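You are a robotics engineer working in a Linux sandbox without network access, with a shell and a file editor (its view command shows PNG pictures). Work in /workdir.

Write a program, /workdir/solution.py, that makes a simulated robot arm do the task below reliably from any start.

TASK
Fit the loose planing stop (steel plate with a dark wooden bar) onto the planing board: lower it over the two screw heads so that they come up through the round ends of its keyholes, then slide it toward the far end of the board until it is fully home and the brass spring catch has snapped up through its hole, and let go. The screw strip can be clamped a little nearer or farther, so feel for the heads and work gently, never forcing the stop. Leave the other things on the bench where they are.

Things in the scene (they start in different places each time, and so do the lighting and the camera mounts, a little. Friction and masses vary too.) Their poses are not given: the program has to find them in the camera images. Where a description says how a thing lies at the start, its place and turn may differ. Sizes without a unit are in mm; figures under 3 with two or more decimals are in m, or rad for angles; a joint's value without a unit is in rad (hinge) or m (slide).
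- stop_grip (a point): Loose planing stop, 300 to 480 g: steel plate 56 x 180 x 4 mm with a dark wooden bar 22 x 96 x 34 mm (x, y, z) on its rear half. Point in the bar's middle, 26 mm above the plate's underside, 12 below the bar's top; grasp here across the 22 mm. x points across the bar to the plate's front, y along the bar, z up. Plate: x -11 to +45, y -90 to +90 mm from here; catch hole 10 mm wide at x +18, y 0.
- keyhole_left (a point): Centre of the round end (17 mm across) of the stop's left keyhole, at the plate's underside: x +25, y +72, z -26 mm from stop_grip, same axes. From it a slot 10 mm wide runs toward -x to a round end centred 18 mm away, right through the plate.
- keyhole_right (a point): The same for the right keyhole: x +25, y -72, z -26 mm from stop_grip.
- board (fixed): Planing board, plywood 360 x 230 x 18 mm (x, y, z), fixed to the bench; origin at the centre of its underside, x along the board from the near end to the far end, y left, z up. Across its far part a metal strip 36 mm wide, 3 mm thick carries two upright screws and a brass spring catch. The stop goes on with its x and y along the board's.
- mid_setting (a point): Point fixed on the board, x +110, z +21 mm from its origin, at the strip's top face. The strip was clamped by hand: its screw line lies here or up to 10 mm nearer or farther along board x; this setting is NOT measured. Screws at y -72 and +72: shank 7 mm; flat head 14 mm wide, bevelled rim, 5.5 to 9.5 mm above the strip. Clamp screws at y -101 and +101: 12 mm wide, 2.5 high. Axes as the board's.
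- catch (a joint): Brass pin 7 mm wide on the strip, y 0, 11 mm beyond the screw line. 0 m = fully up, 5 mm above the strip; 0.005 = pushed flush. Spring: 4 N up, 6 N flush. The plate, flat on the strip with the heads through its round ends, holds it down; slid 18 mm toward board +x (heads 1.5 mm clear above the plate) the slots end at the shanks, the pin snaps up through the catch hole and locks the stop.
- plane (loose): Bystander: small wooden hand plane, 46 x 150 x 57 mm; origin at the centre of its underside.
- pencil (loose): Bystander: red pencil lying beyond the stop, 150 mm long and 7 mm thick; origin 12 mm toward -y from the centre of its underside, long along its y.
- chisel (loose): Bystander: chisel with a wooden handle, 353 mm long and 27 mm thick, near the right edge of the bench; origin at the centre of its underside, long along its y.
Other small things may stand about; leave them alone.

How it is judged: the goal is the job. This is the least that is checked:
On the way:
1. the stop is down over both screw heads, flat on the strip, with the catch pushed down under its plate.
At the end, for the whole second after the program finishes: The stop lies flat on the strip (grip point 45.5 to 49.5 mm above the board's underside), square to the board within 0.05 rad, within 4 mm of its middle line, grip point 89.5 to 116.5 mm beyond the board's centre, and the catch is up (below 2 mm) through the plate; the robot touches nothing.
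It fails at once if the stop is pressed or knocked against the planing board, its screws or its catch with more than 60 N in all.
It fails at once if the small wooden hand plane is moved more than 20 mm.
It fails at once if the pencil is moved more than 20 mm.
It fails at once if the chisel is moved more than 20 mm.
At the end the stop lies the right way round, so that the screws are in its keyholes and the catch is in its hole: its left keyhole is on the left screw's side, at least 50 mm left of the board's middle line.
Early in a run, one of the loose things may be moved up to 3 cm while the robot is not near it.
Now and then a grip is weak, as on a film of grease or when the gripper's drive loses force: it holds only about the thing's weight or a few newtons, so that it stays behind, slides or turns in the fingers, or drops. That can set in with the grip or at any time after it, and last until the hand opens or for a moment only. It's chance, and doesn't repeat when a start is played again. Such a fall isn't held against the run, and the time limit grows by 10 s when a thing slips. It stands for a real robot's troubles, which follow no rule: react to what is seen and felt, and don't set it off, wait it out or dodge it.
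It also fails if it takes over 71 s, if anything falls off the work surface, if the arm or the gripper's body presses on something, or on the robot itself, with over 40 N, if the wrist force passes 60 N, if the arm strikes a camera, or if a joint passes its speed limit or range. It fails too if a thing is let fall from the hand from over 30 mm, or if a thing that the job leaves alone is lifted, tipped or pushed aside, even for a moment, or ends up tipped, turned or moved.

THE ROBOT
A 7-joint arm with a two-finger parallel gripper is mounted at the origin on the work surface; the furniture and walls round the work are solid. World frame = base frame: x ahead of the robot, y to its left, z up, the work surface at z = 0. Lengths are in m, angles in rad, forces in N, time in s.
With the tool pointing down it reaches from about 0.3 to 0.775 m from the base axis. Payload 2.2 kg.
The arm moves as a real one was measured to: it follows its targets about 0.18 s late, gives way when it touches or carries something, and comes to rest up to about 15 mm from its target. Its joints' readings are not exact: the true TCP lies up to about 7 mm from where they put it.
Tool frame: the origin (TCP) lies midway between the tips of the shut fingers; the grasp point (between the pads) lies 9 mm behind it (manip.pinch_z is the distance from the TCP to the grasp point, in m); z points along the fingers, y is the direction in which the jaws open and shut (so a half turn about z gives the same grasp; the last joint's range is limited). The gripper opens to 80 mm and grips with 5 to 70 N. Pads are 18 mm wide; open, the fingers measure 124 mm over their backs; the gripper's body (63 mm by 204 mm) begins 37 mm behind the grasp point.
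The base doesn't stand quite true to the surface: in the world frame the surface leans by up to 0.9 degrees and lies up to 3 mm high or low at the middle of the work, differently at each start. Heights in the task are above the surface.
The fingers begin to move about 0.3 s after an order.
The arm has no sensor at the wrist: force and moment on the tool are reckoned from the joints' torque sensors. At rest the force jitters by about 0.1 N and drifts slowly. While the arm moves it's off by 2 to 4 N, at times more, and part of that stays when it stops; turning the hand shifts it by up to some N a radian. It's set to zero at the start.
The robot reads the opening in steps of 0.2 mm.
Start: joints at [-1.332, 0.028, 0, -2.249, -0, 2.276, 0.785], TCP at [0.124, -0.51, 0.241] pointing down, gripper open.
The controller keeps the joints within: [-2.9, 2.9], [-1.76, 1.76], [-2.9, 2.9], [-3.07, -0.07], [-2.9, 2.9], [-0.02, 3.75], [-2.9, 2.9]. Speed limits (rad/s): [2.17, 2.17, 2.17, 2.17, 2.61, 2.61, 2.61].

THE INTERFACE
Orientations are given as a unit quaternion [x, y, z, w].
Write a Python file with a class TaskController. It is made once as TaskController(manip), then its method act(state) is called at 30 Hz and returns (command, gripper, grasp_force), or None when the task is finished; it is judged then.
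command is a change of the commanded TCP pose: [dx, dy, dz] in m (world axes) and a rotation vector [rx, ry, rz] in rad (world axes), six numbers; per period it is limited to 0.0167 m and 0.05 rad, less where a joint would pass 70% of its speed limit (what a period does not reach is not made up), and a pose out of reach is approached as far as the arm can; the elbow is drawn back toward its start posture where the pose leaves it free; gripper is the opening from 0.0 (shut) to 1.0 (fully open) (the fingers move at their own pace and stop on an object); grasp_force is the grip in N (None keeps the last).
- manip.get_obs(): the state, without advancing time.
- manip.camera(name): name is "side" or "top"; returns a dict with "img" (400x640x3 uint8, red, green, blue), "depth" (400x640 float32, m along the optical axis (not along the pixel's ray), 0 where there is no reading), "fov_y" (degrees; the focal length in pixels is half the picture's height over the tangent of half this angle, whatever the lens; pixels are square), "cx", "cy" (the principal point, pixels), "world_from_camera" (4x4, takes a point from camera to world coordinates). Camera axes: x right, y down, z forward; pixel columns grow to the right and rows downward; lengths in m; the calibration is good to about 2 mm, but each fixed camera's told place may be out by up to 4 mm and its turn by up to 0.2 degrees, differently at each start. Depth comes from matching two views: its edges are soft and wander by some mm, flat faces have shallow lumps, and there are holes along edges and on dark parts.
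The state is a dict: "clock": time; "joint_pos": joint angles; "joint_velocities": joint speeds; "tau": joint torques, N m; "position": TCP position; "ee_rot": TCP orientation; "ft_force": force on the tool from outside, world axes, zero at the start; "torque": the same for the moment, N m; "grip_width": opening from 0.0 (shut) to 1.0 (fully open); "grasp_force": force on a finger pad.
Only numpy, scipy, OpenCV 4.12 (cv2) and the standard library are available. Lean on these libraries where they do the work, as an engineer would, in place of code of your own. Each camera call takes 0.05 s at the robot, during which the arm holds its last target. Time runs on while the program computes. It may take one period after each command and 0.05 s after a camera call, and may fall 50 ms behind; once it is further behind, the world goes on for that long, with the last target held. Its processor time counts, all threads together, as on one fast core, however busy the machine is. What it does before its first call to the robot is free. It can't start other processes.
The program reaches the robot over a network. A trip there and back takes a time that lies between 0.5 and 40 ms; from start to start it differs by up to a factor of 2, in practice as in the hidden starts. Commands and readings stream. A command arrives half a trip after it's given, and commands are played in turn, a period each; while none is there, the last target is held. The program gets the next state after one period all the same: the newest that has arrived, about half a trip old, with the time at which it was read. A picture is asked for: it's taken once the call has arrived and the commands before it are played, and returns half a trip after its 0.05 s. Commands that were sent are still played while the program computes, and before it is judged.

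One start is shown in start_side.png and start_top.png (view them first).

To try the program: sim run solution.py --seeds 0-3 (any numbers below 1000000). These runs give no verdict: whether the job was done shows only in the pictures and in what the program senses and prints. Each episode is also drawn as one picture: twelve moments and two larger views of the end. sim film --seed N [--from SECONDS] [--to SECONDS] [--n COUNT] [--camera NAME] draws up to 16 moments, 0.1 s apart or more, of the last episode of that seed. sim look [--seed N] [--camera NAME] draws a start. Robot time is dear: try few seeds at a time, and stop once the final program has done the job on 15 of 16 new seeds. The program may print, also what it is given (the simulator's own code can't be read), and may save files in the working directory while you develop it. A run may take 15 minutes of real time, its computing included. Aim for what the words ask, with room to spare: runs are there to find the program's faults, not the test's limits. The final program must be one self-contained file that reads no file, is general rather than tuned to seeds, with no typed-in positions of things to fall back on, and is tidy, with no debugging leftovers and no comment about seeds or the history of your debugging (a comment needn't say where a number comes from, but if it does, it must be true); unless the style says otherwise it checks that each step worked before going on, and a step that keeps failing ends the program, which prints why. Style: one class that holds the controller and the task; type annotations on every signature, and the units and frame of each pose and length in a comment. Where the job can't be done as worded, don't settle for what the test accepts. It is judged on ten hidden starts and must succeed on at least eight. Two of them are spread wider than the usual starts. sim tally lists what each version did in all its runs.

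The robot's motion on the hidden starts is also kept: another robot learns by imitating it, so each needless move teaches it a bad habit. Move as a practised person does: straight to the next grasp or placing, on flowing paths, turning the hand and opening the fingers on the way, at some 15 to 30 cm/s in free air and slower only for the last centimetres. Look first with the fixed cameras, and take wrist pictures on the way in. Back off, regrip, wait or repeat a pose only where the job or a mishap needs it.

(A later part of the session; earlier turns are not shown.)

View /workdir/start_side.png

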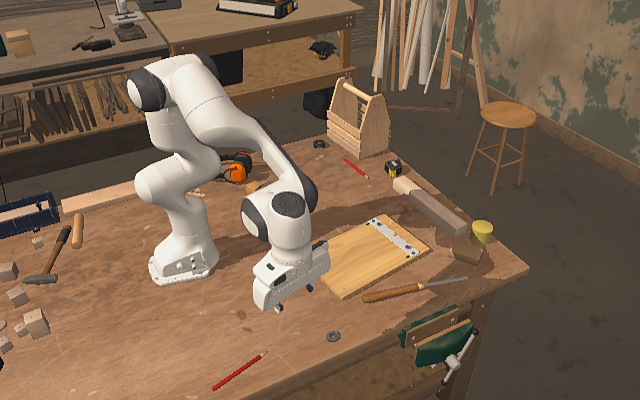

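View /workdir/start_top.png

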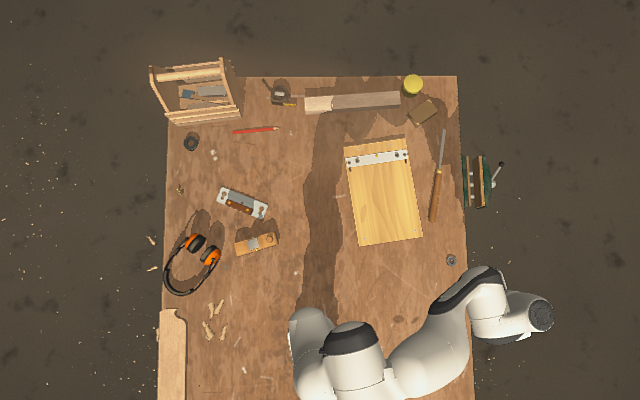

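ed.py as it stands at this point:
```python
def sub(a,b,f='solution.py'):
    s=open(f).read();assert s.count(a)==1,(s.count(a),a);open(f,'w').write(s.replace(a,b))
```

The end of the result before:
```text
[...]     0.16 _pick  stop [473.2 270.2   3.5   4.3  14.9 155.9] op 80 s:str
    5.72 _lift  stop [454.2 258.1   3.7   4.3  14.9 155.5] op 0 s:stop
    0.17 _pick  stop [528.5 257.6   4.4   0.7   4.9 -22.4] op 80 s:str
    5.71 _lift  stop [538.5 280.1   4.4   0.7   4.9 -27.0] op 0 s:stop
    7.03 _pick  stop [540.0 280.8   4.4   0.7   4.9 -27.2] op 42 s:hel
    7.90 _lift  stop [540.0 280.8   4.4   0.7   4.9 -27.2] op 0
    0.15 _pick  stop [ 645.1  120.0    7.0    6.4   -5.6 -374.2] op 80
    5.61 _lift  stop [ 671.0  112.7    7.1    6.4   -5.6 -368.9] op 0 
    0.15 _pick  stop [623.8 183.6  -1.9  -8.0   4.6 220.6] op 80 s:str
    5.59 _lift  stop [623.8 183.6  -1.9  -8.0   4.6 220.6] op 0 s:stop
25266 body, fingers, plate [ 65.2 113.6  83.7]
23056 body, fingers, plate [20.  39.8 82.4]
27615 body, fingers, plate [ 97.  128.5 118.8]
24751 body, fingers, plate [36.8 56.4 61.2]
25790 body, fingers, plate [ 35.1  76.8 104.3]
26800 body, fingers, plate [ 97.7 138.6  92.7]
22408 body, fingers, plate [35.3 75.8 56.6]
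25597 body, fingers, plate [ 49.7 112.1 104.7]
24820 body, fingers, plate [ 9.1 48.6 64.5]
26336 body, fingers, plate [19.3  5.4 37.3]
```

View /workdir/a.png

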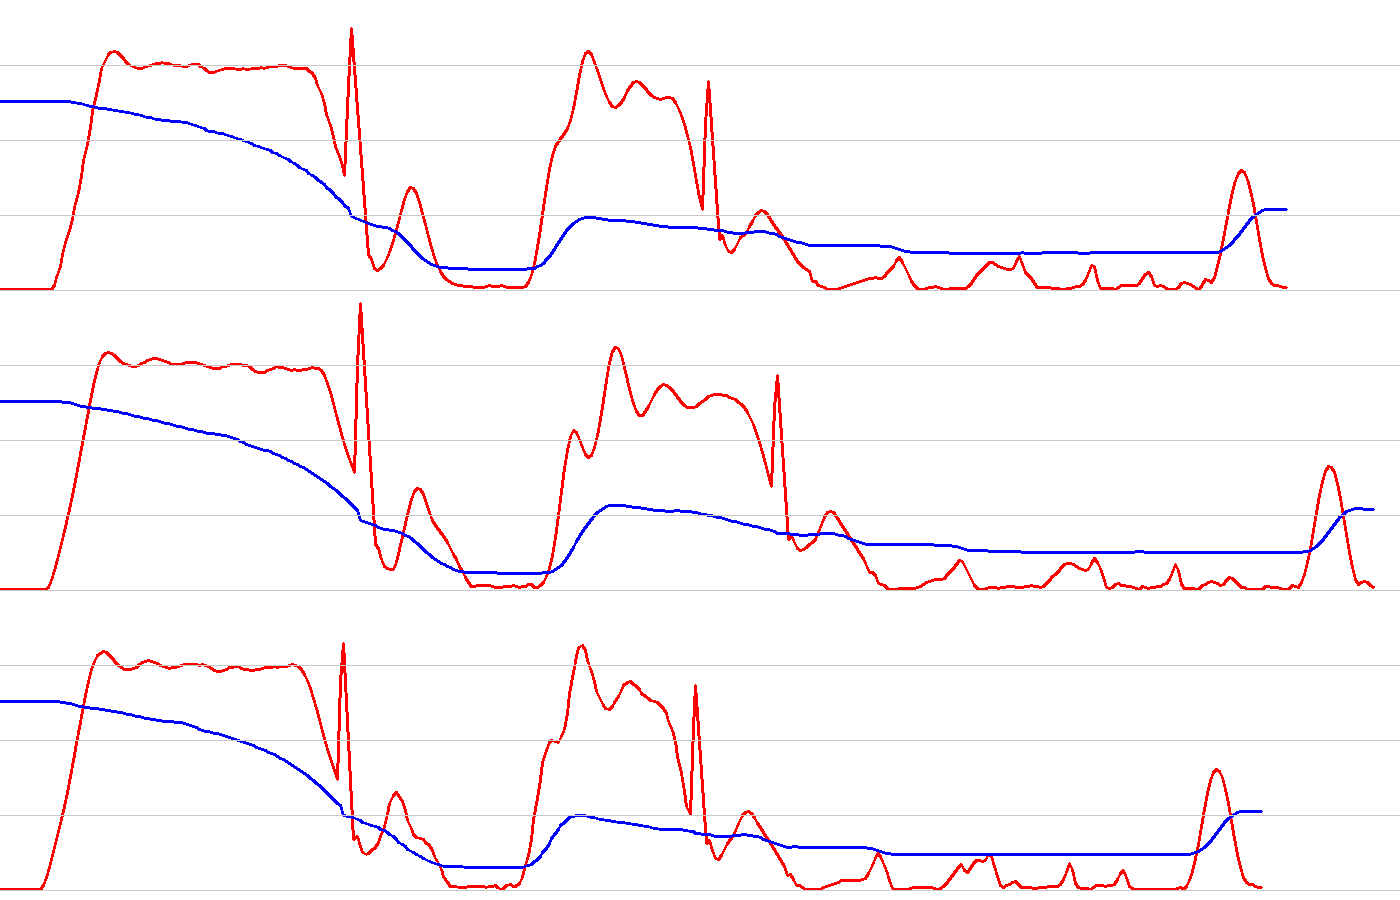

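```bash
cd /workdir; awk 'length>120{print "LONG",NR}' solution.py; wc -l solution.py; sed -n '/^class TaskController/,/# ---- motion/p' solution.py
```

```text
843 solution.py
class TaskController:
    """Runs the task as a generator. A step that fails raises RuntimeError, which starts a recovery."""

    def __init__(self, manip: Any) -> None:
        self.manip = manip
        self.steps = self._task()

        # What the arm reports.
        self.state: dict[str, Any] = {}
        self.now = np.zeros(6)  # hand coords
        self.past: deque[dict[str, Any]] = deque(maxlen=20)  # recent clock, now, goal and force
        self.tare = np.zeros(3)  # N, world: force reading when nothing is touched

        # What the task wants, and the servo's state.
        self.goal = np.zeros(6)  # hand coords
        self.speed = 0.0  # m/s, of the goal along its path
        self.heading = np.zeros(6)  # change of the goal per m of path
        self.opening = FULL_OPENING  # m
        self.press: float | None = None  # N, down; when set, it replaces the goal's z
        self.tracked = np.ones(6)  # 1 for the coords whose error is fed back
        self.trim = np.zeros(6)  # m, rad, world: integrated error
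        self.slack = np.zeros(6)  # m, rad, world: lead that takes up the joints' friction
        self.error = np.zeros(6)  # m, rad, world: last tracking error
        self.sent = np.zeros(6)  # hand coords commanded so far

        # What is known of the scene.
        self.bench = np.zeros(3)  # plane, see fit_bench
        self.clutter = np.zeros((0, 3))  # m, world: points on things that stand on the bench
        self.side_shift = np.zeros(3)  # m, world: makes the side camera agree with the top one on the strip
        self.bare: dict[str, View] = {}  # per camera, a view of the bench without the stop
        self.strip = np.eye(4)  # strip frame
        self.stop = np.eye(4)  # stop frame where it last lay, or is thought to lie
        self.held = np.eye(4)  # stop frame in the hand frame
        self.extra_opening = 0.0  # m, added after a finger has landed on the bar
        self.gripping = False  # whether the grip is being watched
        self.engaged = False  # whether the screw heads are through the plate

    def act(self, state: dict[str, Any]) -> tuple[Array, float, float] | None:
        self._sense(state)
        try:
            next(self.steps)
        except StopIteration:
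            return None
        return self._servo(), self.opening / FULL_OPENING, GRIP_FORCE

    # ---- the task

    def _task(self) -> Steps:
        if not any(self._survey() for _ in range(3)):
            print("Giving up: the cameras do not show both the stop and the screw strip.")
            return
        for attempt in range(MAX_TRIES):
            try:
                if attempt:
                    yield from self._recover()
                if not self.engaged:
                    yield from self._pick(recheck=attempt == 0)
                if not self.engaged:
                    sighting = yield from self._carry()
                    yield from self._hook_on(*sighting)
                yield from self._slide_home()
                yield from self._release()
                yield from self._glide([raised(self.goal, 0.06)], 0.2)
                yield from self._wait(0.2)
                print("Done: the stop is home and its catch holds.")
                return
            except RuntimeError as mishap:
                print(f"Try {attempt + 1} failed at {self.state['clock']:.1f} s: {mishap}.")
                if self.speed * np.hypot(*self.heading[:2]) < 0.1:  # a swing through free air may flow on
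                    self._relax()
        yield from self._put_down()
        print(f"Giving up after {MAX_TRIES} tries.")

    def _survey(self) -> bool:
        """Find the bench, the strip, the stop and the things around them."""
        top, side = self._look("top"), self._look("side")
        self.bench = fit_bench(top)
        strip = locate("strip", top, self._level(pose(0.55), STRIP_Z), (0.25, 0.5), 1.2)
        stop = locate("stop", top, self._level(pose(0.5), PLATE_T), (0.3, 0.52), np.pi)
        if strip is None or stop is None:
            return False
        self.strip, self.stop, self.bare = strip, stop, {"top": without_stop(top, stop)}
        from_side = locate("strip", side, strip, (0.024, 0.024), 0.0)
        if from_side is not None:
            self.side_shift = (strip - from_side)[:3, 3]
        points = top["points"].reshape(-1, 3)
        height = points[:, 2] - points[:, :2] @ self.bench[:2] - self.bench[2]  # m, above the bench
        on_board = board_outline(*inside(strip, points)[:, :2].T) < 0.015
        points = points[(height > np.where(on_board, 0.045, 0.024)) & (height < 0.16)]
        x, y, _ = inside(stop, points).T
        self.clutter = points[(abs(x) > 0.026) | (abs(y) > 0.065)]  # all but the stop's own bar
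        return True

    def _pick(self, recheck: bool) -> Steps:
        """Go to the stop, grasp its bar and lift it clear. With recheck, see on the way in whether it was moved."""
        over = coords(self._plan_grasp() @ pose(z=0.06))
        if np.linalg.norm((over - self.goal)[:2]) > 0.06:
            yield from self._swing([raised(over, 0.09), over], end_speed=0.06)
        side = self._look("side") if "side" not in self.bare else None
        if recheck and not self._check_stop(side):
            raise RuntimeError("the stop is not where it was")
        target = self._plan_grasp()
        grasp = coords(target)
        way = [grasp] if self._straddling() else [coords(target @ pose(z=z)) for z in (0.045, 0.035, 0)]
        self._tare()

        def bumped() -> bool:
            return self._force()[2] > 8

        yield from self._glide(way, 0.11, until=bumped)
        yield from self._wait(0.6, lambda: bumped() or abs(self.now[2] - grasp[2]) < 0.006)
        if self.now[2] > grasp[2] + 0.008:
            self.extra_opening += 0.008
            raise RuntimeError("a finger landed on something")
        self.opening = 0.0
        self.held = np.linalg.inv(target) @ self.stop
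        yield from self._wait(0.3)
        self.tracked[:] = 0
        if side:
            self._study_strip(side)
        yield from self._close()
        _, y, z, roll, _, _ = coords(np.linalg.inv(pose(*self.now)) @ self.stop)
        self.held = pose(0, y, z, roll)  # the pads centre and square the bar
        yield from self._lift()

    def _lift(self) -> Steps:
        """Raise the stop above what stands by its way, unless the screw heads hold it down."""
        self.tracked[:] = 1
        self._tare()
        start = self.goal.copy()
        if not (yield from self._rise_off_screws()):
            yield from self._settle()
            return
        ends = np.linspace(start[:2], self._hand_for(PARKING_X, 0, 0)[:2], 12)  # m, world x, y
        near = np.linalg.norm(self.clutter[:, None, :2] - ends, axis=2).min(axis=1) < 0.13
        tallest = np.percentile(self.clutter[near, 2], 99.5) if near.sum() > 20 else 0.0  # m, world z
        rise = max(tallest + 0.008 - self.stop[2, 3], 0.04)
        yield from self._glide([raised(start, rise)], 0.2, 0.15)

    def _rise_off_screws(self) -> Steps:
        """If the plate is down by the screws, ease it straight up past their heads. Returns whether it is free."""
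        x, y, z = self._keyholes()[:3]
        if abs(x) > 0.04 or abs(y) > 0.04 or z > HEAD_Z + 0.004:
            return True

        def snagged() -> bool:
            return self._force()[2] < -12

        up = raised(self.goal, HEAD_Z + 0.01 - z)
        if (yield from self._glide([up], 0.04, until=snagged)) or (yield from self._wait(0.5, snagged)):
            self._relax()
            self.engaged = True
            return False
        return True

    def _carry(self) -> Steps:
        """Bring the stop in low from behind the strip, and measure its place in the hand against the bare wood.

        Returns the hand frame and the stop frame at the picture, and the camera's place (m, world).
        """
        passing = self._hand_for(-0.055, 0, 0.028)
        if np.linalg.norm((passing - self.goal)[:2]) > 0.08:
            behind = self._hand_for(-0.095, 0, 0.04)
            behind[2] = max(behind[2], self.goal[2])
            ways = [[raised((self.goal + behind) / 2, 0.015), behind, self._hand_for(-0.085, 0, 0.03), passing]]
        else:
            ways = [[self._hand_for(PARKING_X, 0, 0.032)], [passing]]
        for way in ways:
            if (yield from self._glide(way, 0.26, 0.05, until=lambda: np.linalg.norm(self._force()) > 22)):
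                raise RuntimeError("the stop bumped into something")
        side = self._look("side")
        hand = pose(*self._earlier("now", 0.05))
        seen = locate("held stop", side, hand @ self.held, (0.024, 0.024), 0.0, self.bare["side"], yaw_known=True)
        if seen is None:
            raise RuntimeError("the stop does not sit in the hand as it was grasped")
        self.held = np.linalg.inv(hand) @ seen
        return hand, seen, side["eye"]

    def _hook_on(self, hand: Array, seen: Array, eye: Array) -> Steps:
        """Set the plate on the heads short of the keyholes, then draw it along until it drops onto the strip."""
        self._tare()
        yield from self._glide([self._hand_for(-0.013, 0, 0.026), self._hand_for(-0.009, 0, HEAD_Z + 0.005)],
                               0.1, 0.025, until=lambda: self._force()[2] > LIGHT_PRESS)
        yield from self._touch()
        height = self._keyholes()[2]
        if not -0.004 < height < HEAD_Z + 0.006:
            raise RuntimeError("the plate did not land at the height of the heads")
        if height > HEAD_Z / 2:
            # One camera cannot tell how far along its ray the plate was; the height of the touch does.
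            ray = seen[:3, 3] - eye
            self.held = np.linalg.inv(hand) @ pose(*(ray / ray[2] * (HEAD_Z - height))) @ seen
            yield from self._feel_for_holes()
        yield from self._seat()

    def _feel_for_holes(self) -> Steps:
        """Draw the plate over the heads, first along the expected line and then beside it, until it sinks."""
        def sinking() -> bool:
            return self._keyholes()[2] < HEAD_Z - 0.003  # deeper than a head's bevel dips into a slot

        ends = [(-7, 0), (7, 0), (5, 3.5), (-5, 3.5), (-5, -3.5), (6, -3.5), (5, -7), (-5, -7), (-5, 7), (6, 7)]
        for x, y in ends:  # mm, strip frame
            if (yield from self._glide([self._hand_for(x / 1e3, y / 1e3, HEAD_Z)], 0.014, until=sinking)):
                return
        raise RuntimeError("the heads did not find the keyholes")

    def _seat(self) -> Steps:
        """Press the plate down over the heads and the catch, easing it about if it hangs on a head."""
        def low() -> bool:
            return self._keyholes()[2] < 0.0035

        def seated() -> bool:
            return low() and self._bears(0.75 * FIRM_PRESS)

        self.engaged = True
        self.press = FIRM_PRESS
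        self._rebase()
        if not (yield from self._wait(1.4, seated)):
            self.press = LIGHT_PRESS
            y = self._keyholes()[1]
            for dx, dy, turn in ((-3, 0, 0), (0, 2, 40), (0, -2, -40), (2, 0, 0)):  # mm, mm, mrad, strip frame
                nudge = self._hand_for(dx / 1e3, y + dy / 1e3, 0, turn / 1e3)
                if (yield from self._glide([nudge], 0.015, until=low)) or (yield from self._wait(0.5, low)):
                    break
            self.press = FIRM_PRESS
            self._rebase()
            if not (yield from self._wait(1.4, seated)):
                self.engaged = False
                raise RuntimeError("the plate hangs on a head")
        self._rebase()

    def _slide_home(self) -> Steps:
        """Slide the plate until the slots end at the shanks, then tug it back to feel the catch."""
        self.tracked[[3, 5]] = 0  # the strip and the shanks guide roll and yaw
        _, y, height = self._keyholes()[:3]
        self.held = self.held @ pose(z=-height)  # the plate is on the strip

        def along() -> float:
            """Force on the hand along strip x (N)."""
            return self._force() @ self.strip[:3, 0]

        def blocked() -> bool:
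            x, _, z = self._keyholes()[:3]
            if x > SLIDE + 0.009:
                self.engaged = False
                raise RuntimeError("the plate slid past the screws")
            if z < -0.006:
                raise RuntimeError("the fingers slid down the bar")
            return self._stalled(0) and along() < (-7 if x > SLIDE - 0.002 else -13)

        for aside in (0.0, 0.002, -0.002):  # m, strip y
            self.press = FIRM_PRESS
            yield from self._glide([self._hand_for(SLIDE + 0.012, y + aside, 0)], 0.03, until=blocked)
            yield from self._wait(0.8, blocked)
            end = self._keyholes()[0]
            self._rebase()

            def gives() -> bool:
                return self._keyholes()[0] < end - 0.005

            def tugged() -> bool:
                return gives() or (self._stalled(0) and along() > 7)

            self.press = LIGHT_PRESS
            yield from self._glide([self._hand_for(end - 0.022, y, 0)], 0.06, until=tugged)
            felt = yield from self._wait(1.2, tugged)
            self._rebase()
            if felt and not gives() and end > SLIDE - 0.006:
                yield from self._glide([self._hand_for(end + 0.004, y, 0)], 0.06)  # take up the catch's play again
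                yield from self._wait(0.6, lambda: self._keyholes()[0] > end - 0.002 or along() < -4)
                return
        self.engaged = False
        raise RuntimeError("the stop does not lock")

    # ---- gripping and touching

    def _plan_grasp(self) -> Array:
        """Hand frame on the bar, as near its middle as the things around allow. Also sets the opening to suit."""
        points = inside(self.stop @ pose(z=GRASP_Z), self.clutter)
        x, y, z = points[np.hypot(points[:, 0], points[:, 1]) < 0.16].T  # m, from the middle grasp

        def least(distances: Array) -> float:
            """Smallest distance (m), leaving out a few stray points."""
            return np.sort(np.r_[distances, [1.0] * 4])[3]

        def rooms(along: float) -> tuple[float, float]:
            """Room (m) around the gripper's body, and from the bar's middle to what stands by the fingers."""
            body = np.hypot(np.maximum(box(x, y - along, 0.102, 0.032, 0), 0), np.maximum(0.037 - z, 0))
            return least(body), least(abs(x[abs(y - along) < 0.022]))

        def merit(along: float) -> float:
            body, fingers = rooms(along)
            return min(body, 0.018) + min(fingers, 0.056) - 0.15 * abs(along)

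        best = max(np.linspace(-0.028, 0.028, 9), key=merit)  # m, stop y
        self.opening = np.clip(2 * (rooms(best)[1] - 0.026), 0.042, 0.056) + min(self.extra_opening, 0.016)
        return self.stop @ pose(0, best, GRASP_Z)

    def _straddling(self) -> bool:
        """Whether the open fingers already stand on both sides of the bar."""
        x, y, z, _, _, yaw = coords(np.linalg.inv(self.stop) @ pose(*self.now))
        return abs(x) < 0.012 and abs(y) < 0.04 and z < 0.037 and abs(yaw) < 0.3

    def _width(self) -> float:
        """Distance between the pads (m)."""
        return self.state["grip_width"] * FULL_OPENING

    def _holds_bar(self) -> bool:
        return 0.018 < self._width() < 0.027

    def _close(self) -> Steps:
        self.opening = 0.0
        yield from self._wait(1.2, lambda: self.state["grasp_force"] > 0.9 * GRIP_FORCE)
        self.gripping = True
        self._watch_grip()

    def _watch_grip(self) -> None:
        if self.gripping and not (self._holds_bar() and self.state["grasp_force"] > 0.75 * GRIP_FORCE):
            self.gripping = False
            raise RuntimeError("the grip is weak" if self._holds_bar() else "the bar is not between the pads")

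    def _touch(self) -> Steps:
        """Lower the plate until it bears on something."""
        self.press = LIGHT_PRESS
        if not (yield from self._wait(3.0, lambda: self._bears(0.7 * LIGHT_PRESS))):
            raise RuntimeError("the plate touched nothing")
        self.tracked[3] = 0  # let it roll onto both supports

    def _settle(self) -> Steps:
        """Press a regripped plate, which has the heads through it, onto the strip."""
        yield from self._touch()
        self.press = FIRM_PRESS
        yield from self._wait(1.2, lambda: self._bears(0.75 * FIRM_PRESS))

    def _release(self) -> Steps:
        self.gripping = False
        self._relax()
        self.opening = 0.042
        if not (yield from self._wait(1.5, lambda: self._width() > 0.034)):
            print("The fingers are slow to open.")
        self._relax()

    # ---- recovery

    def _recover(self) -> Steps:
        """Leave the stop either freshly gripped on its screws, or lying free at a known place."""
        yield from self._put_down()
        if self.engaged:
            x, y, _, _, _, yaw = self._keyholes()
            self.held = pose(*self.held[:2, 3], -GRASP_Z, yaw=coords(self.held)[5])
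            yield from self._glide([self._hand_for(x, y, 0, yaw)], 0.05)
            yield from self._wait(0.3)
            self.tracked[:] = 0
            yield from self._close()
            self._relax()
            yield from self._settle()
            return
        found = self._check_stop(self._look("side"))
        if found and self._straddling():
            return
        clear = self.stop[2, 3] + 0.06 if found else 0.12  # m, world z of the hand
        yield from self._glide([raised(self.goal, max(0.0, clear - self.goal[2]))], 0.2, 0.0 if found else 0.1)
        if not found:
            yield from self._find_again()

    def _put_down(self) -> Steps:
        """If the stop is in the hand and off its screws, set it on a flat place. Then open the fingers."""
        self.gripping = False
        if self.opening == 0.0 and not self.engaged:
            place = coords(self.stop @ np.linalg.inv(self.held))  # where it was picked up
            distance = np.linalg.norm((place - self.now)[:2])
            if distance > 0.03 and self._holds_bar() and (yield from self._rise_off_screws()):
                place = self._hand_for(PARKING_X, 0, -STRIP_T)
                over = raised(place, max(self.goal[2] - place[2], 0.02))
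                speed = 0.2 if np.linalg.norm((over - self.now)[:2]) > 0.12 else 0.07  # m/s
                self._tare()
                yield from self._glide([over], speed, 0.03, until=self._met_or_lost)
            if np.linalg.norm((place - self.goal)[:2]) < 0.03 and self._holds_bar():
                self._tare()
                yield from self._glide([raised(place, -0.002)], 0.06, until=self._met_or_lost)
                yield from self._wait(0.4, self._met_or_lost)
            self.stop = self._rest(pose(*self.now) @ self.held)
        yield from self._release()

    def _met_or_lost(self) -> bool:
        return np.linalg.norm(self._force()) > 10 or not self._holds_bar()

    def _find_again(self) -> Steps:
        """Swing the arm out of the top camera's way and look for the stop around where it was lost."""
        bearing = np.arctan2(self.stop[1, 3], self.stop[0, 3])  # rad, about the base
        bearing += -0.8 if bearing > 0.1 else 0.8
        yield from self._swing([np.array([0.48 * np.cos(bearing), 0.48 * np.sin(bearing), 0.22, 0, 0, self.goal[5]])])
        yield from self._wait(0.2)
        top, bare = self._look("top"), self.bare["top"]
        stop, score = search("stop", top, self._level(self.stop, 0.015), (0.18, 0.18), np.pi, bare)
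        stop, _ = refine("stop", top, self._rest(stop), bare)
        stop, misfit = refine("stop", top, self._rest(stop), bare)
        if score < MIN_SCORE or misfit > MAX_MISFIT:
            raise RuntimeError("the stop is not to be seen lying upright")
        self.stop = self._rest(stop)

    # ---- the scene

    def _look(self, name: str) -> View:
        shot = self.manip.camera(name)
        self._sense(self.manip.get_obs())
        return make_view(shot, self.side_shift if name == "side" else np.zeros(3))

    def _check_stop(self, side: View) -> bool:
        """Whether the side camera shows the stop lying flat near self.stop, which is updated if it has moved."""
        part = "held stop" if self._straddling() else "stop"
        seen = locate(part, side, self._rest(self.stop), (0.06, 0.06), 0.4, self.bare.get("side"))
        if seen is None or abs(self._rest(seen) - seen).max() > 0.002 or abs(seen[2, :2]).max() > 0.03:
            return False
        x, y, _, _, _, yaw = coords(np.linalg.inv(self.stop) @ seen)
        if np.hypot(x, y) > 0.005 or abs(yaw) > 0.04:
            self.stop = seen
        return True

    def _study_strip(self, side: View) -> None:
        """Fit the strip in the camera that will also measure the held stop, so that their errors cancel."""
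        strip = locate("strip", side, self.strip, (0.024, 0.024), 0.0)
        if strip is None:
            raise RuntimeError("the side camera does not show the strip")
        self.strip, _ = refine("strip", side, strip)
        self.bare["side"] = without_stop(side, self.stop)

    def _level(self, frame: Array, height: float) -> Array:
        """Frame with its x, y and yaw kept, laid parallel to the bench at height (m) above it."""
        x, y, _, _, _, yaw = coords(frame)
        return pose(x, y, self.bench @ [x, y, 1] + height, self.bench[1], -self.bench[0], yaw)

    def _rest(self, frame: Array) -> Array:
        """The stop frame as it would come to rest there: with its centre of mass lowest on bench, board and screws."""
        flat = self._level(frame, PLATE_T)
        x, y = np.mgrid[-0.01:0.045:0.004, -0.088:0.09:0.004].reshape(2, -1)  # m, stop frame
        x, y = np.array([x, y])[:, plate_outline(x, y) < 0]
        u, v, _ = inside(self.strip, np.c_[x, y] @ flat[:3, :2].T + flat[:3, 3]).T  # m, strip frame
        ground = np.select([discs(0, SCREW_Y, 0.005)(u, v) < 0, strip_outline(u, v) < 0, board_outline(u, v) < 0],
                           [STRIP_Z + HEAD_Z, STRIP_Z, STRIP_Z - STRIP_T])  # m, above the bench
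        z, slope_x, slope_y = optimize.linprog([1, 0.014, 0], -np.c_[np.ones_like(x), x, y], -ground,
                                               bounds=(None, None)).x
        return flat @ pose(z=z, roll=np.arctan(slope_y), pitch=-np.arctan(slope_x))

    def _keyholes(self) -> Array:
        """Coords, in the strip frame, of the point on the held plate's underside midway between the round ends."""
        return coords(np.linalg.inv(self.strip) @ pose(*self.now) @ self.held @ pose(KEYHOLE_X, 0, -PLATE_T))

    def _hand_for(self, x: float, y: float, z: float, yaw: float = 0.0) -> Array:
        """Hand coords that put that point at x, y, z (m) and yaw (rad) in the strip frame."""
        return coords(self.strip @ pose(x, y, z, yaw=yaw) @ pose(-KEYHOLE_X, 0, PLATE_T) @ np.linalg.inv(self.held))

    # ---- motion
```

```bash
cd /workdir; python3 - <<'E'
from ed import sub
sub('''        strip = locate("strip", top, self._level(pose(0.55)''','''        # Both searches cover the bench within the arm's reach (m, world).
        strip = locate("strip", top, self._level(pose(0.55)''')
sub('''        ends = np.linspace(start[:2]''','''        route = np.linspace(start[:2]''')
sub("None, :2] - ends,","None, :2] - route,")
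sub("- self.stop[2, 3], 0.04)\n","- self.stop[2, 3], 0.04)  # m\n")
sub('''        height = self._keyholes()[2]
''','''        height = self._keyholes()[2]  # m, strip frame
''')
sub('''            end = self._keyholes()[0]
''','''            end = self._keyholes()[0]  # m, strip x
''')
sub('''        passing = self._hand_for(-0.055, 0, 0.028)
''','''        passing = self._hand_for(-0.055, 0, 0.028)  # hand coords: here the plate shows just clear of the strip
''')
sub('''        grasp = coords(target)
''','''        grasp = coords(target)  # hand coords
''')
sub('''        over = coords(self._plan_grasp() @ pose(z=0.06))
''','''        over = coords(self._plan_grasp() @ pose(z=0.06))  # hand coords
''')
E
sim run solution.py --seeds 2000-2007
```

```text
seed 2000: ran (15.39 s, 0.31 s of it while the program computed)
  peaks (forces smoothed over 0.04 s; joint_speed as a share of its limit): {'wrist_N': 15.61, 'joint_speed': 0.37}
  printed:
    Done: the stop is home and its catch holds.
seed 2001: ran (15.97 s, 0.32 s of it while the program computed)
  peaks (forces smoothed over 0.04 s; joint_speed as a share of its limit): {'wrist_N': 15.71, 'joint_speed': 0.28}
  printed:
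    Done: the stop is home and its catch holds.
seed 2002: ran (14.94 s, 0.22 s of it while the program computed)
  peaks (forces smoothed over 0.04 s; joint_speed as a share of its limit): {'wrist_N': 16.69, 'joint_speed': 0.36}
  printed:
    Done: the stop is home and its catch holds.
seed 2003: ran (15.87 s, 0.19 s of it while the program computed)
  peaks (forces smoothed over 0.04 s; joint_speed as a share of its limit): {'wrist_N': 18.11, 'joint_speed': 0.39}
  printed:
    Done: the stop is home and its catch holds.
seed 2004: ran (15.07 s, 0.19 s of it while the program computed)
  peaks (forces smoothed over 0.04 s; joint_speed as a share of its limit): {'wrist_N': 16.96, 'joint_speed': 0.35}
  printed:
    Done: the stop is home and its catch holds.
seed 2005: ran (16.71 s, 0.23 s of it while the program computed)
  peaks (forces smoothed over 0.04 s; joint_speed as a share of its limit): {'wrist_N': 17.43, 'joint_speed': 0.33}
  printed:
    Done: the stop is home and its catch holds.
seed 2006: ran (17.64 s, 0.19 s of it while the program computed)
  peaks (forces smoothed over 0.04 s; joint_speed as a share of its limit): {'wrist_N': 16.18, 'joint_speed': 0.29}
  printed:
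    Try 1 failed at 5.9 s: the grip is weak.
    Done: the stop is home and its catch holds.
seed 2007: ran (16.27 s, 0.32 s of it while the program computed)
  peaks (forces smoothed over 0.04 s; joint_speed as a share of its limit): {'wrist_N': 15.85, 'joint_speed': 0.29}
  printed:
    Done: the stop is home and its catch holds.
seed 2000 drawn, picture: /workdir/pics/film_57_2000.png
seed 2001 drawn, picture: /workdir/pics/film_57_2001.png
seed 2002 drawn, picture: /workdir/pics/film_57_2002.png
seed 2003 drawn, picture: /workdir/pics/film_57_2003.png
seed 2004 drawn, picture: /workdir/pics/film_57_2004.png
seed 2005 drawn, picture: /workdir/pics/film_57_2005.png
seed 2006 drawn, picture: /workdir/pics/film_57_2006.png
seed 2007 drawn, picture: /workdir/pics/film_57_2007.png
8 run
```

```bash
cd /workdir; sim run solution.py --seeds 2008-2015 | grep -v drawn; python3 - <<'E'
import cv2,glob,numpy as np
o=[]
for s in range(2000,2016):
    im=cv2.imread(glob.glob(f'pics/film_*_{s}.png')[0]);c=cv2.resize(im[675+170:675+340,600+220:600+460],None,fx=2,fy=2,interpolation=cv2.INTER_CUBIC);cv2.putText(c,str(s),(5,20),0,.7,(255,255,255),2);o.append(c)
cv2.imwrite('a.png',np.vstack([np.hstack(o[i:i+4]) for i in range(0,16,4)]))
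E
sim tally | tail -20
```

View /workdir/a.png

```text
seed 2008: ran (15.47 s, 0.33 s of it while the program computed)
  peaks (forces smoothed over 0.04 s; joint_speed as a share of its limit): {'wrist_N': 17.73, 'joint_speed': 0.3}
  printed:
    Done: the stop is home and its catch holds.
seed 2009: ran (15.94 s, 0.2 s of it while the program computed)
  peaks (forces smoothed over 0.04 s; joint_speed as a share of its limit): {'wrist_N': 17.45, 'joint_speed': 0.28}
  printed:
    Done: the stop is home and its catch holds.
seed 2010: ran (16.15 s, 0.2 s of it while the program computed)
  peaks (forces smoothed over 0.04 s; joint_speed as a share of its limit): {'wrist_N': 16.27, 'joint_speed': 0.24}
  printed:
    Done: the stop is home and its catch holds.
seed 2011: ran (15.76 s, 0.17 s of it while the program computed)
  peaks (forces smoothed over 0.04 s; joint_speed as a share of its limit): {'wrist_N': 15.32, 'joint_speed': 0.36}
  printed:
    Done: the stop is home and its catch holds.
seed 2012: ran (16.13 s, 0.21 s of it while the program computed)
  peaks (forces smoothed over 0.04 s; joint_speed as a share of its limit): {'wrist_N': 18.27, 'joint_speed': 0.29}
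  printed:
    Done: the stop is home and its catch holds.
seed 2013: ran (15.78 s, 0.3 s of it while the program computed)
  peaks (forces smoothed over 0.04 s; joint_speed as a share of its limit): {'wrist_N': 16.77, 'joint_speed': 0.34}
  printed:
    Done: the stop is home and its catch holds.
seed 2014: ran (15.77 s, 0.2 s of it while the program computed)
  peaks (forces smoothed over 0.04 s; joint_speed as a share of its limit): {'wrist_N': 16.58, 'joint_speed': 0.26}
  printed:
    Done: the stop is home and its catch holds.
seed 2015: ran (16.54 s, 0.25 s of it while the program computed)
  peaks (forces smoothed over 0.04 s; joint_speed as a share of its limit): {'wrist_N': 16.88, 'joint_speed': 0.25}
  printed:
    Done: the stop is home and its catch holds.
8 run
version 1, cap.py: 8 runs, on seeds 0-7; peak wrist force 0 N, highest fall 0 mm, largest shift of a thing to be left alone 0 mm
version 2, ex1.py: 2 runs, on seeds 0-1; peak wrist force 18 N, highest fall 0 mm, largest shift of a thing to be left alone 0 mm
version 3, dev.py: 2 runs, on seeds 0-1; peak wrist force 30 N, highest fall 0 mm, largest shift of a thing to be left alone 0 mm
version 4, dev.py: 4 runs, on seeds 0-3; peak wrist force 17 N, highest fall 0 mm, largest shift of a thing to be left alone 0 mm
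version 5, dev.py: 6 runs, on seeds 4-9; peak wrist force 25 N, highest fall 0 mm, largest shift of a thing to be left alone 0 mm
version 6, dev.py: 4 runs, on seeds 4-7; peak wrist force 33 N, highest fall 29 mm, largest shift of a thing to be left alone 0 mm
version 7, dev.py: 6 runs, on seeds 4-9; peak wrist force 20 N, highest fall 22 mm, largest shift of a thing to be left alone 0 mm
version 8, dev.py: 6 runs, on seeds 4-9; peak wrist force 52 N, highest fall 7 mm, largest shift of a thing to be left alone 1 mm
version 9, dev.py: 3 runs, on seeds 6-8; peak wrist force 22 N, highest fall 0 mm, largest shift of a thing to be left alone 1 mm
version 10, dev.py: 8 runs, on seeds 100-107; peak wrist force 19 N, highest fall 0 mm, largest shift of a thing to be left alone 0 mm
version 11, solution.py as it stands: 16 runs, on seeds 2000-2015; peak wrist force 18 N, highest fall 0 mm, largest shift of a thing to be left alone 5 mm
```

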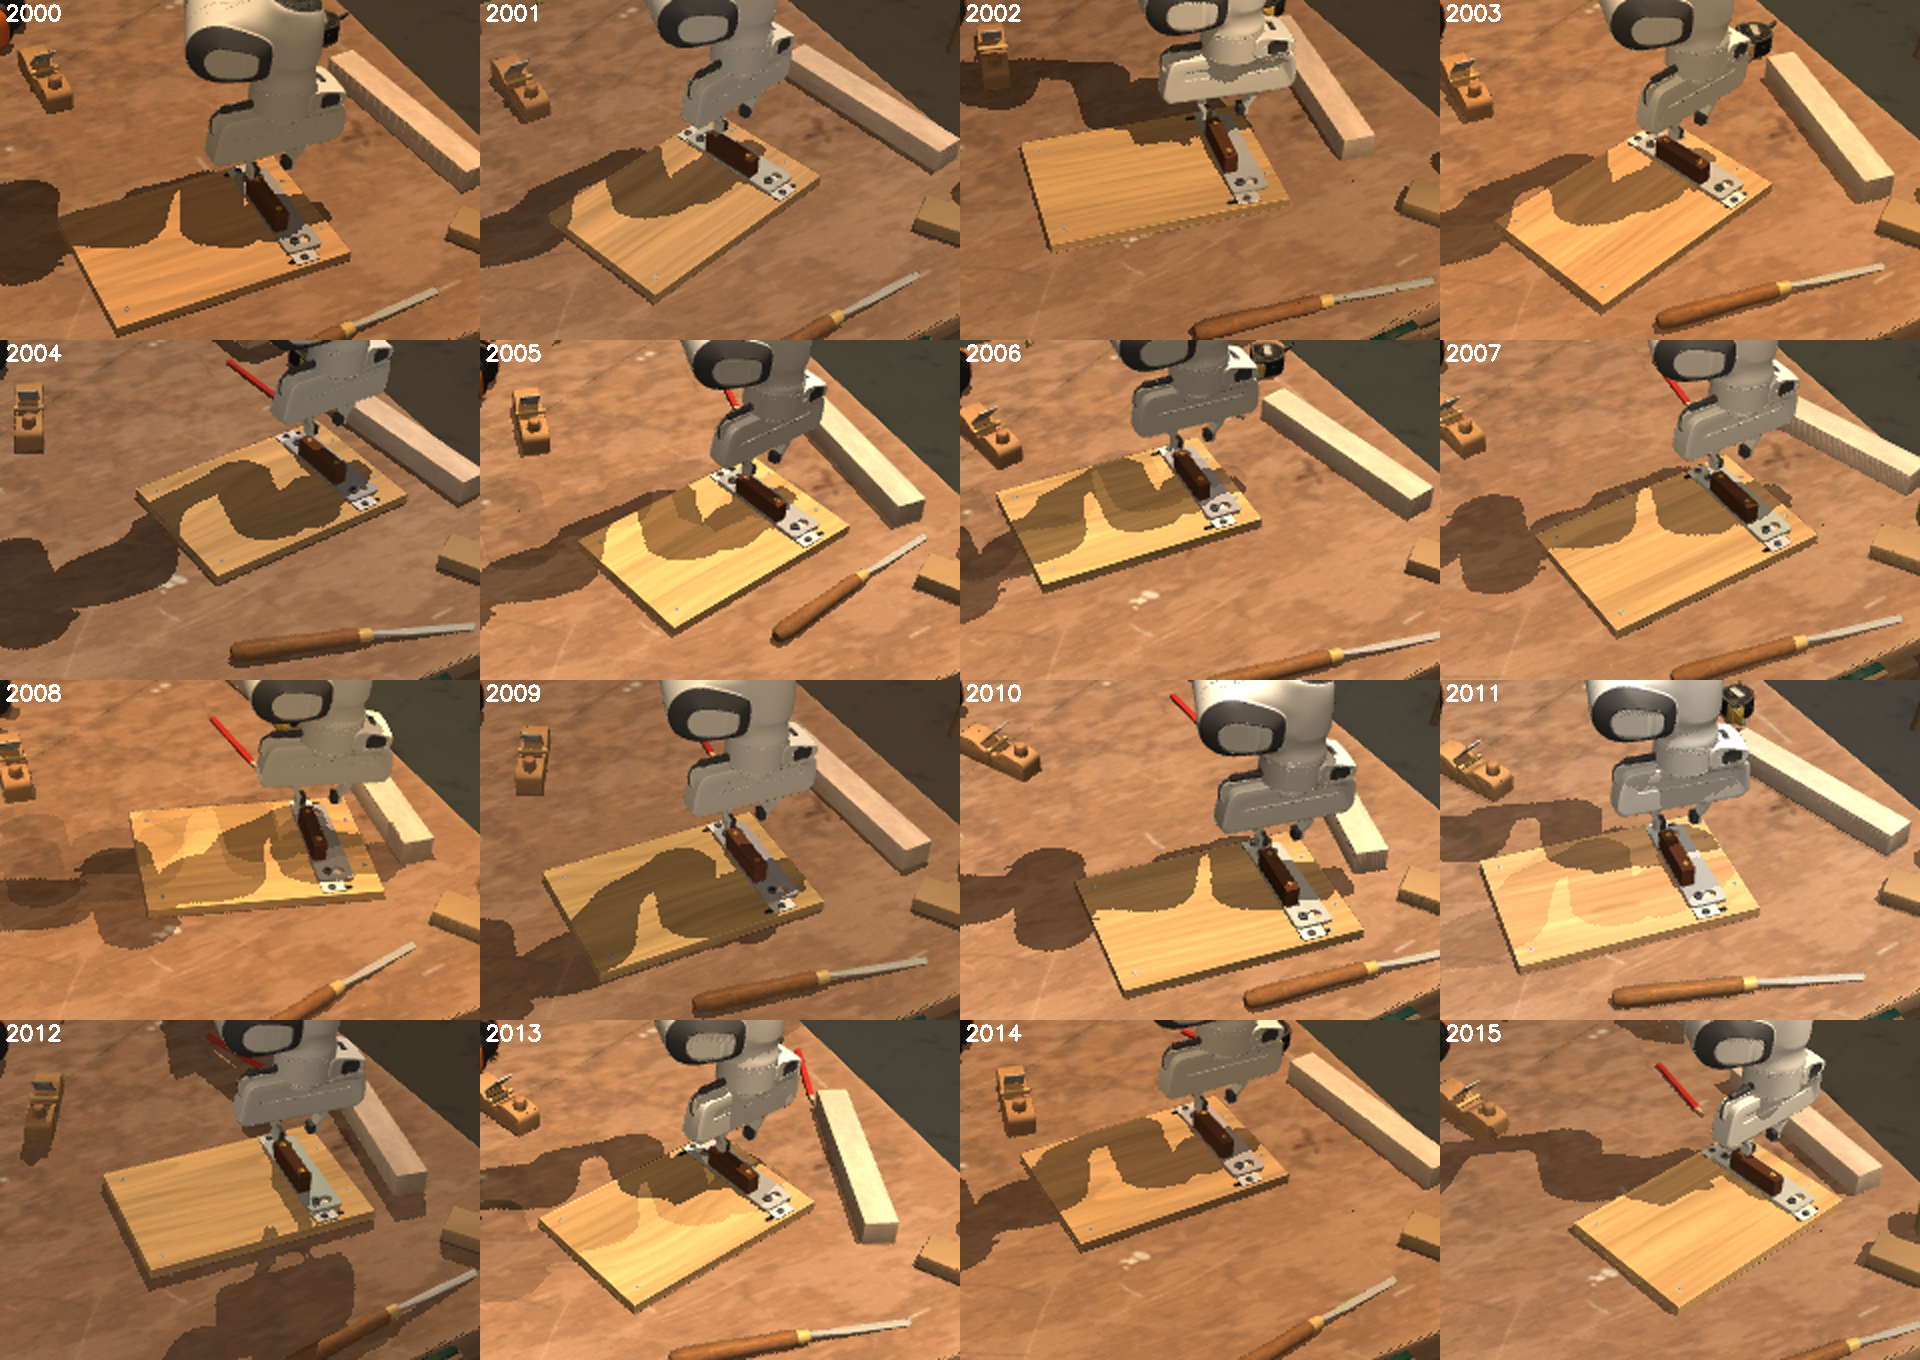

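```bash
cd /workdir; python3 - <<'E'
import cv2,glob,numpy as np
o=[]
for s in range(2000,2016):
    im=cv2.imread(glob.glob(f'pics/film_*_{s}.png')[0]);c=cv2.resize(im[675+70:675+310,130:430],None,fx=1.6,fy=1.6,interpolation=cv2.INTER_CUBIC);cv2.putText(c,str(s),(5,20),0,.7,(255,255,255),2);o.append(c)
o=[]
for s in range(2000,2016):
    im=cv2.imread(glob.glob(f'pics/film_*_{s}.png')[0]);c=cv2.resize(im[225+45:225+175,90:270],None,fx=2.65,fy=2.65,interpolation=cv2.INTER_CUBIC);cv2.putText(c,str(s),(5,20),0,.7,(255,255,255),2);o.append(c)
cv2.imwrite('a.png',np.vstack([np.hstack(o[i:i+4]) for i in range(0,16,4)]))
E
sim film --seed 2013 --from 0 --to 0.1 --n 1 --camera top; sim look --seed 2013 --camera top
```

View /workdir/a.png

```text
picture: /workdir/pics/part_0_2013.png
picture: /workdir/pics/look_1.png
```

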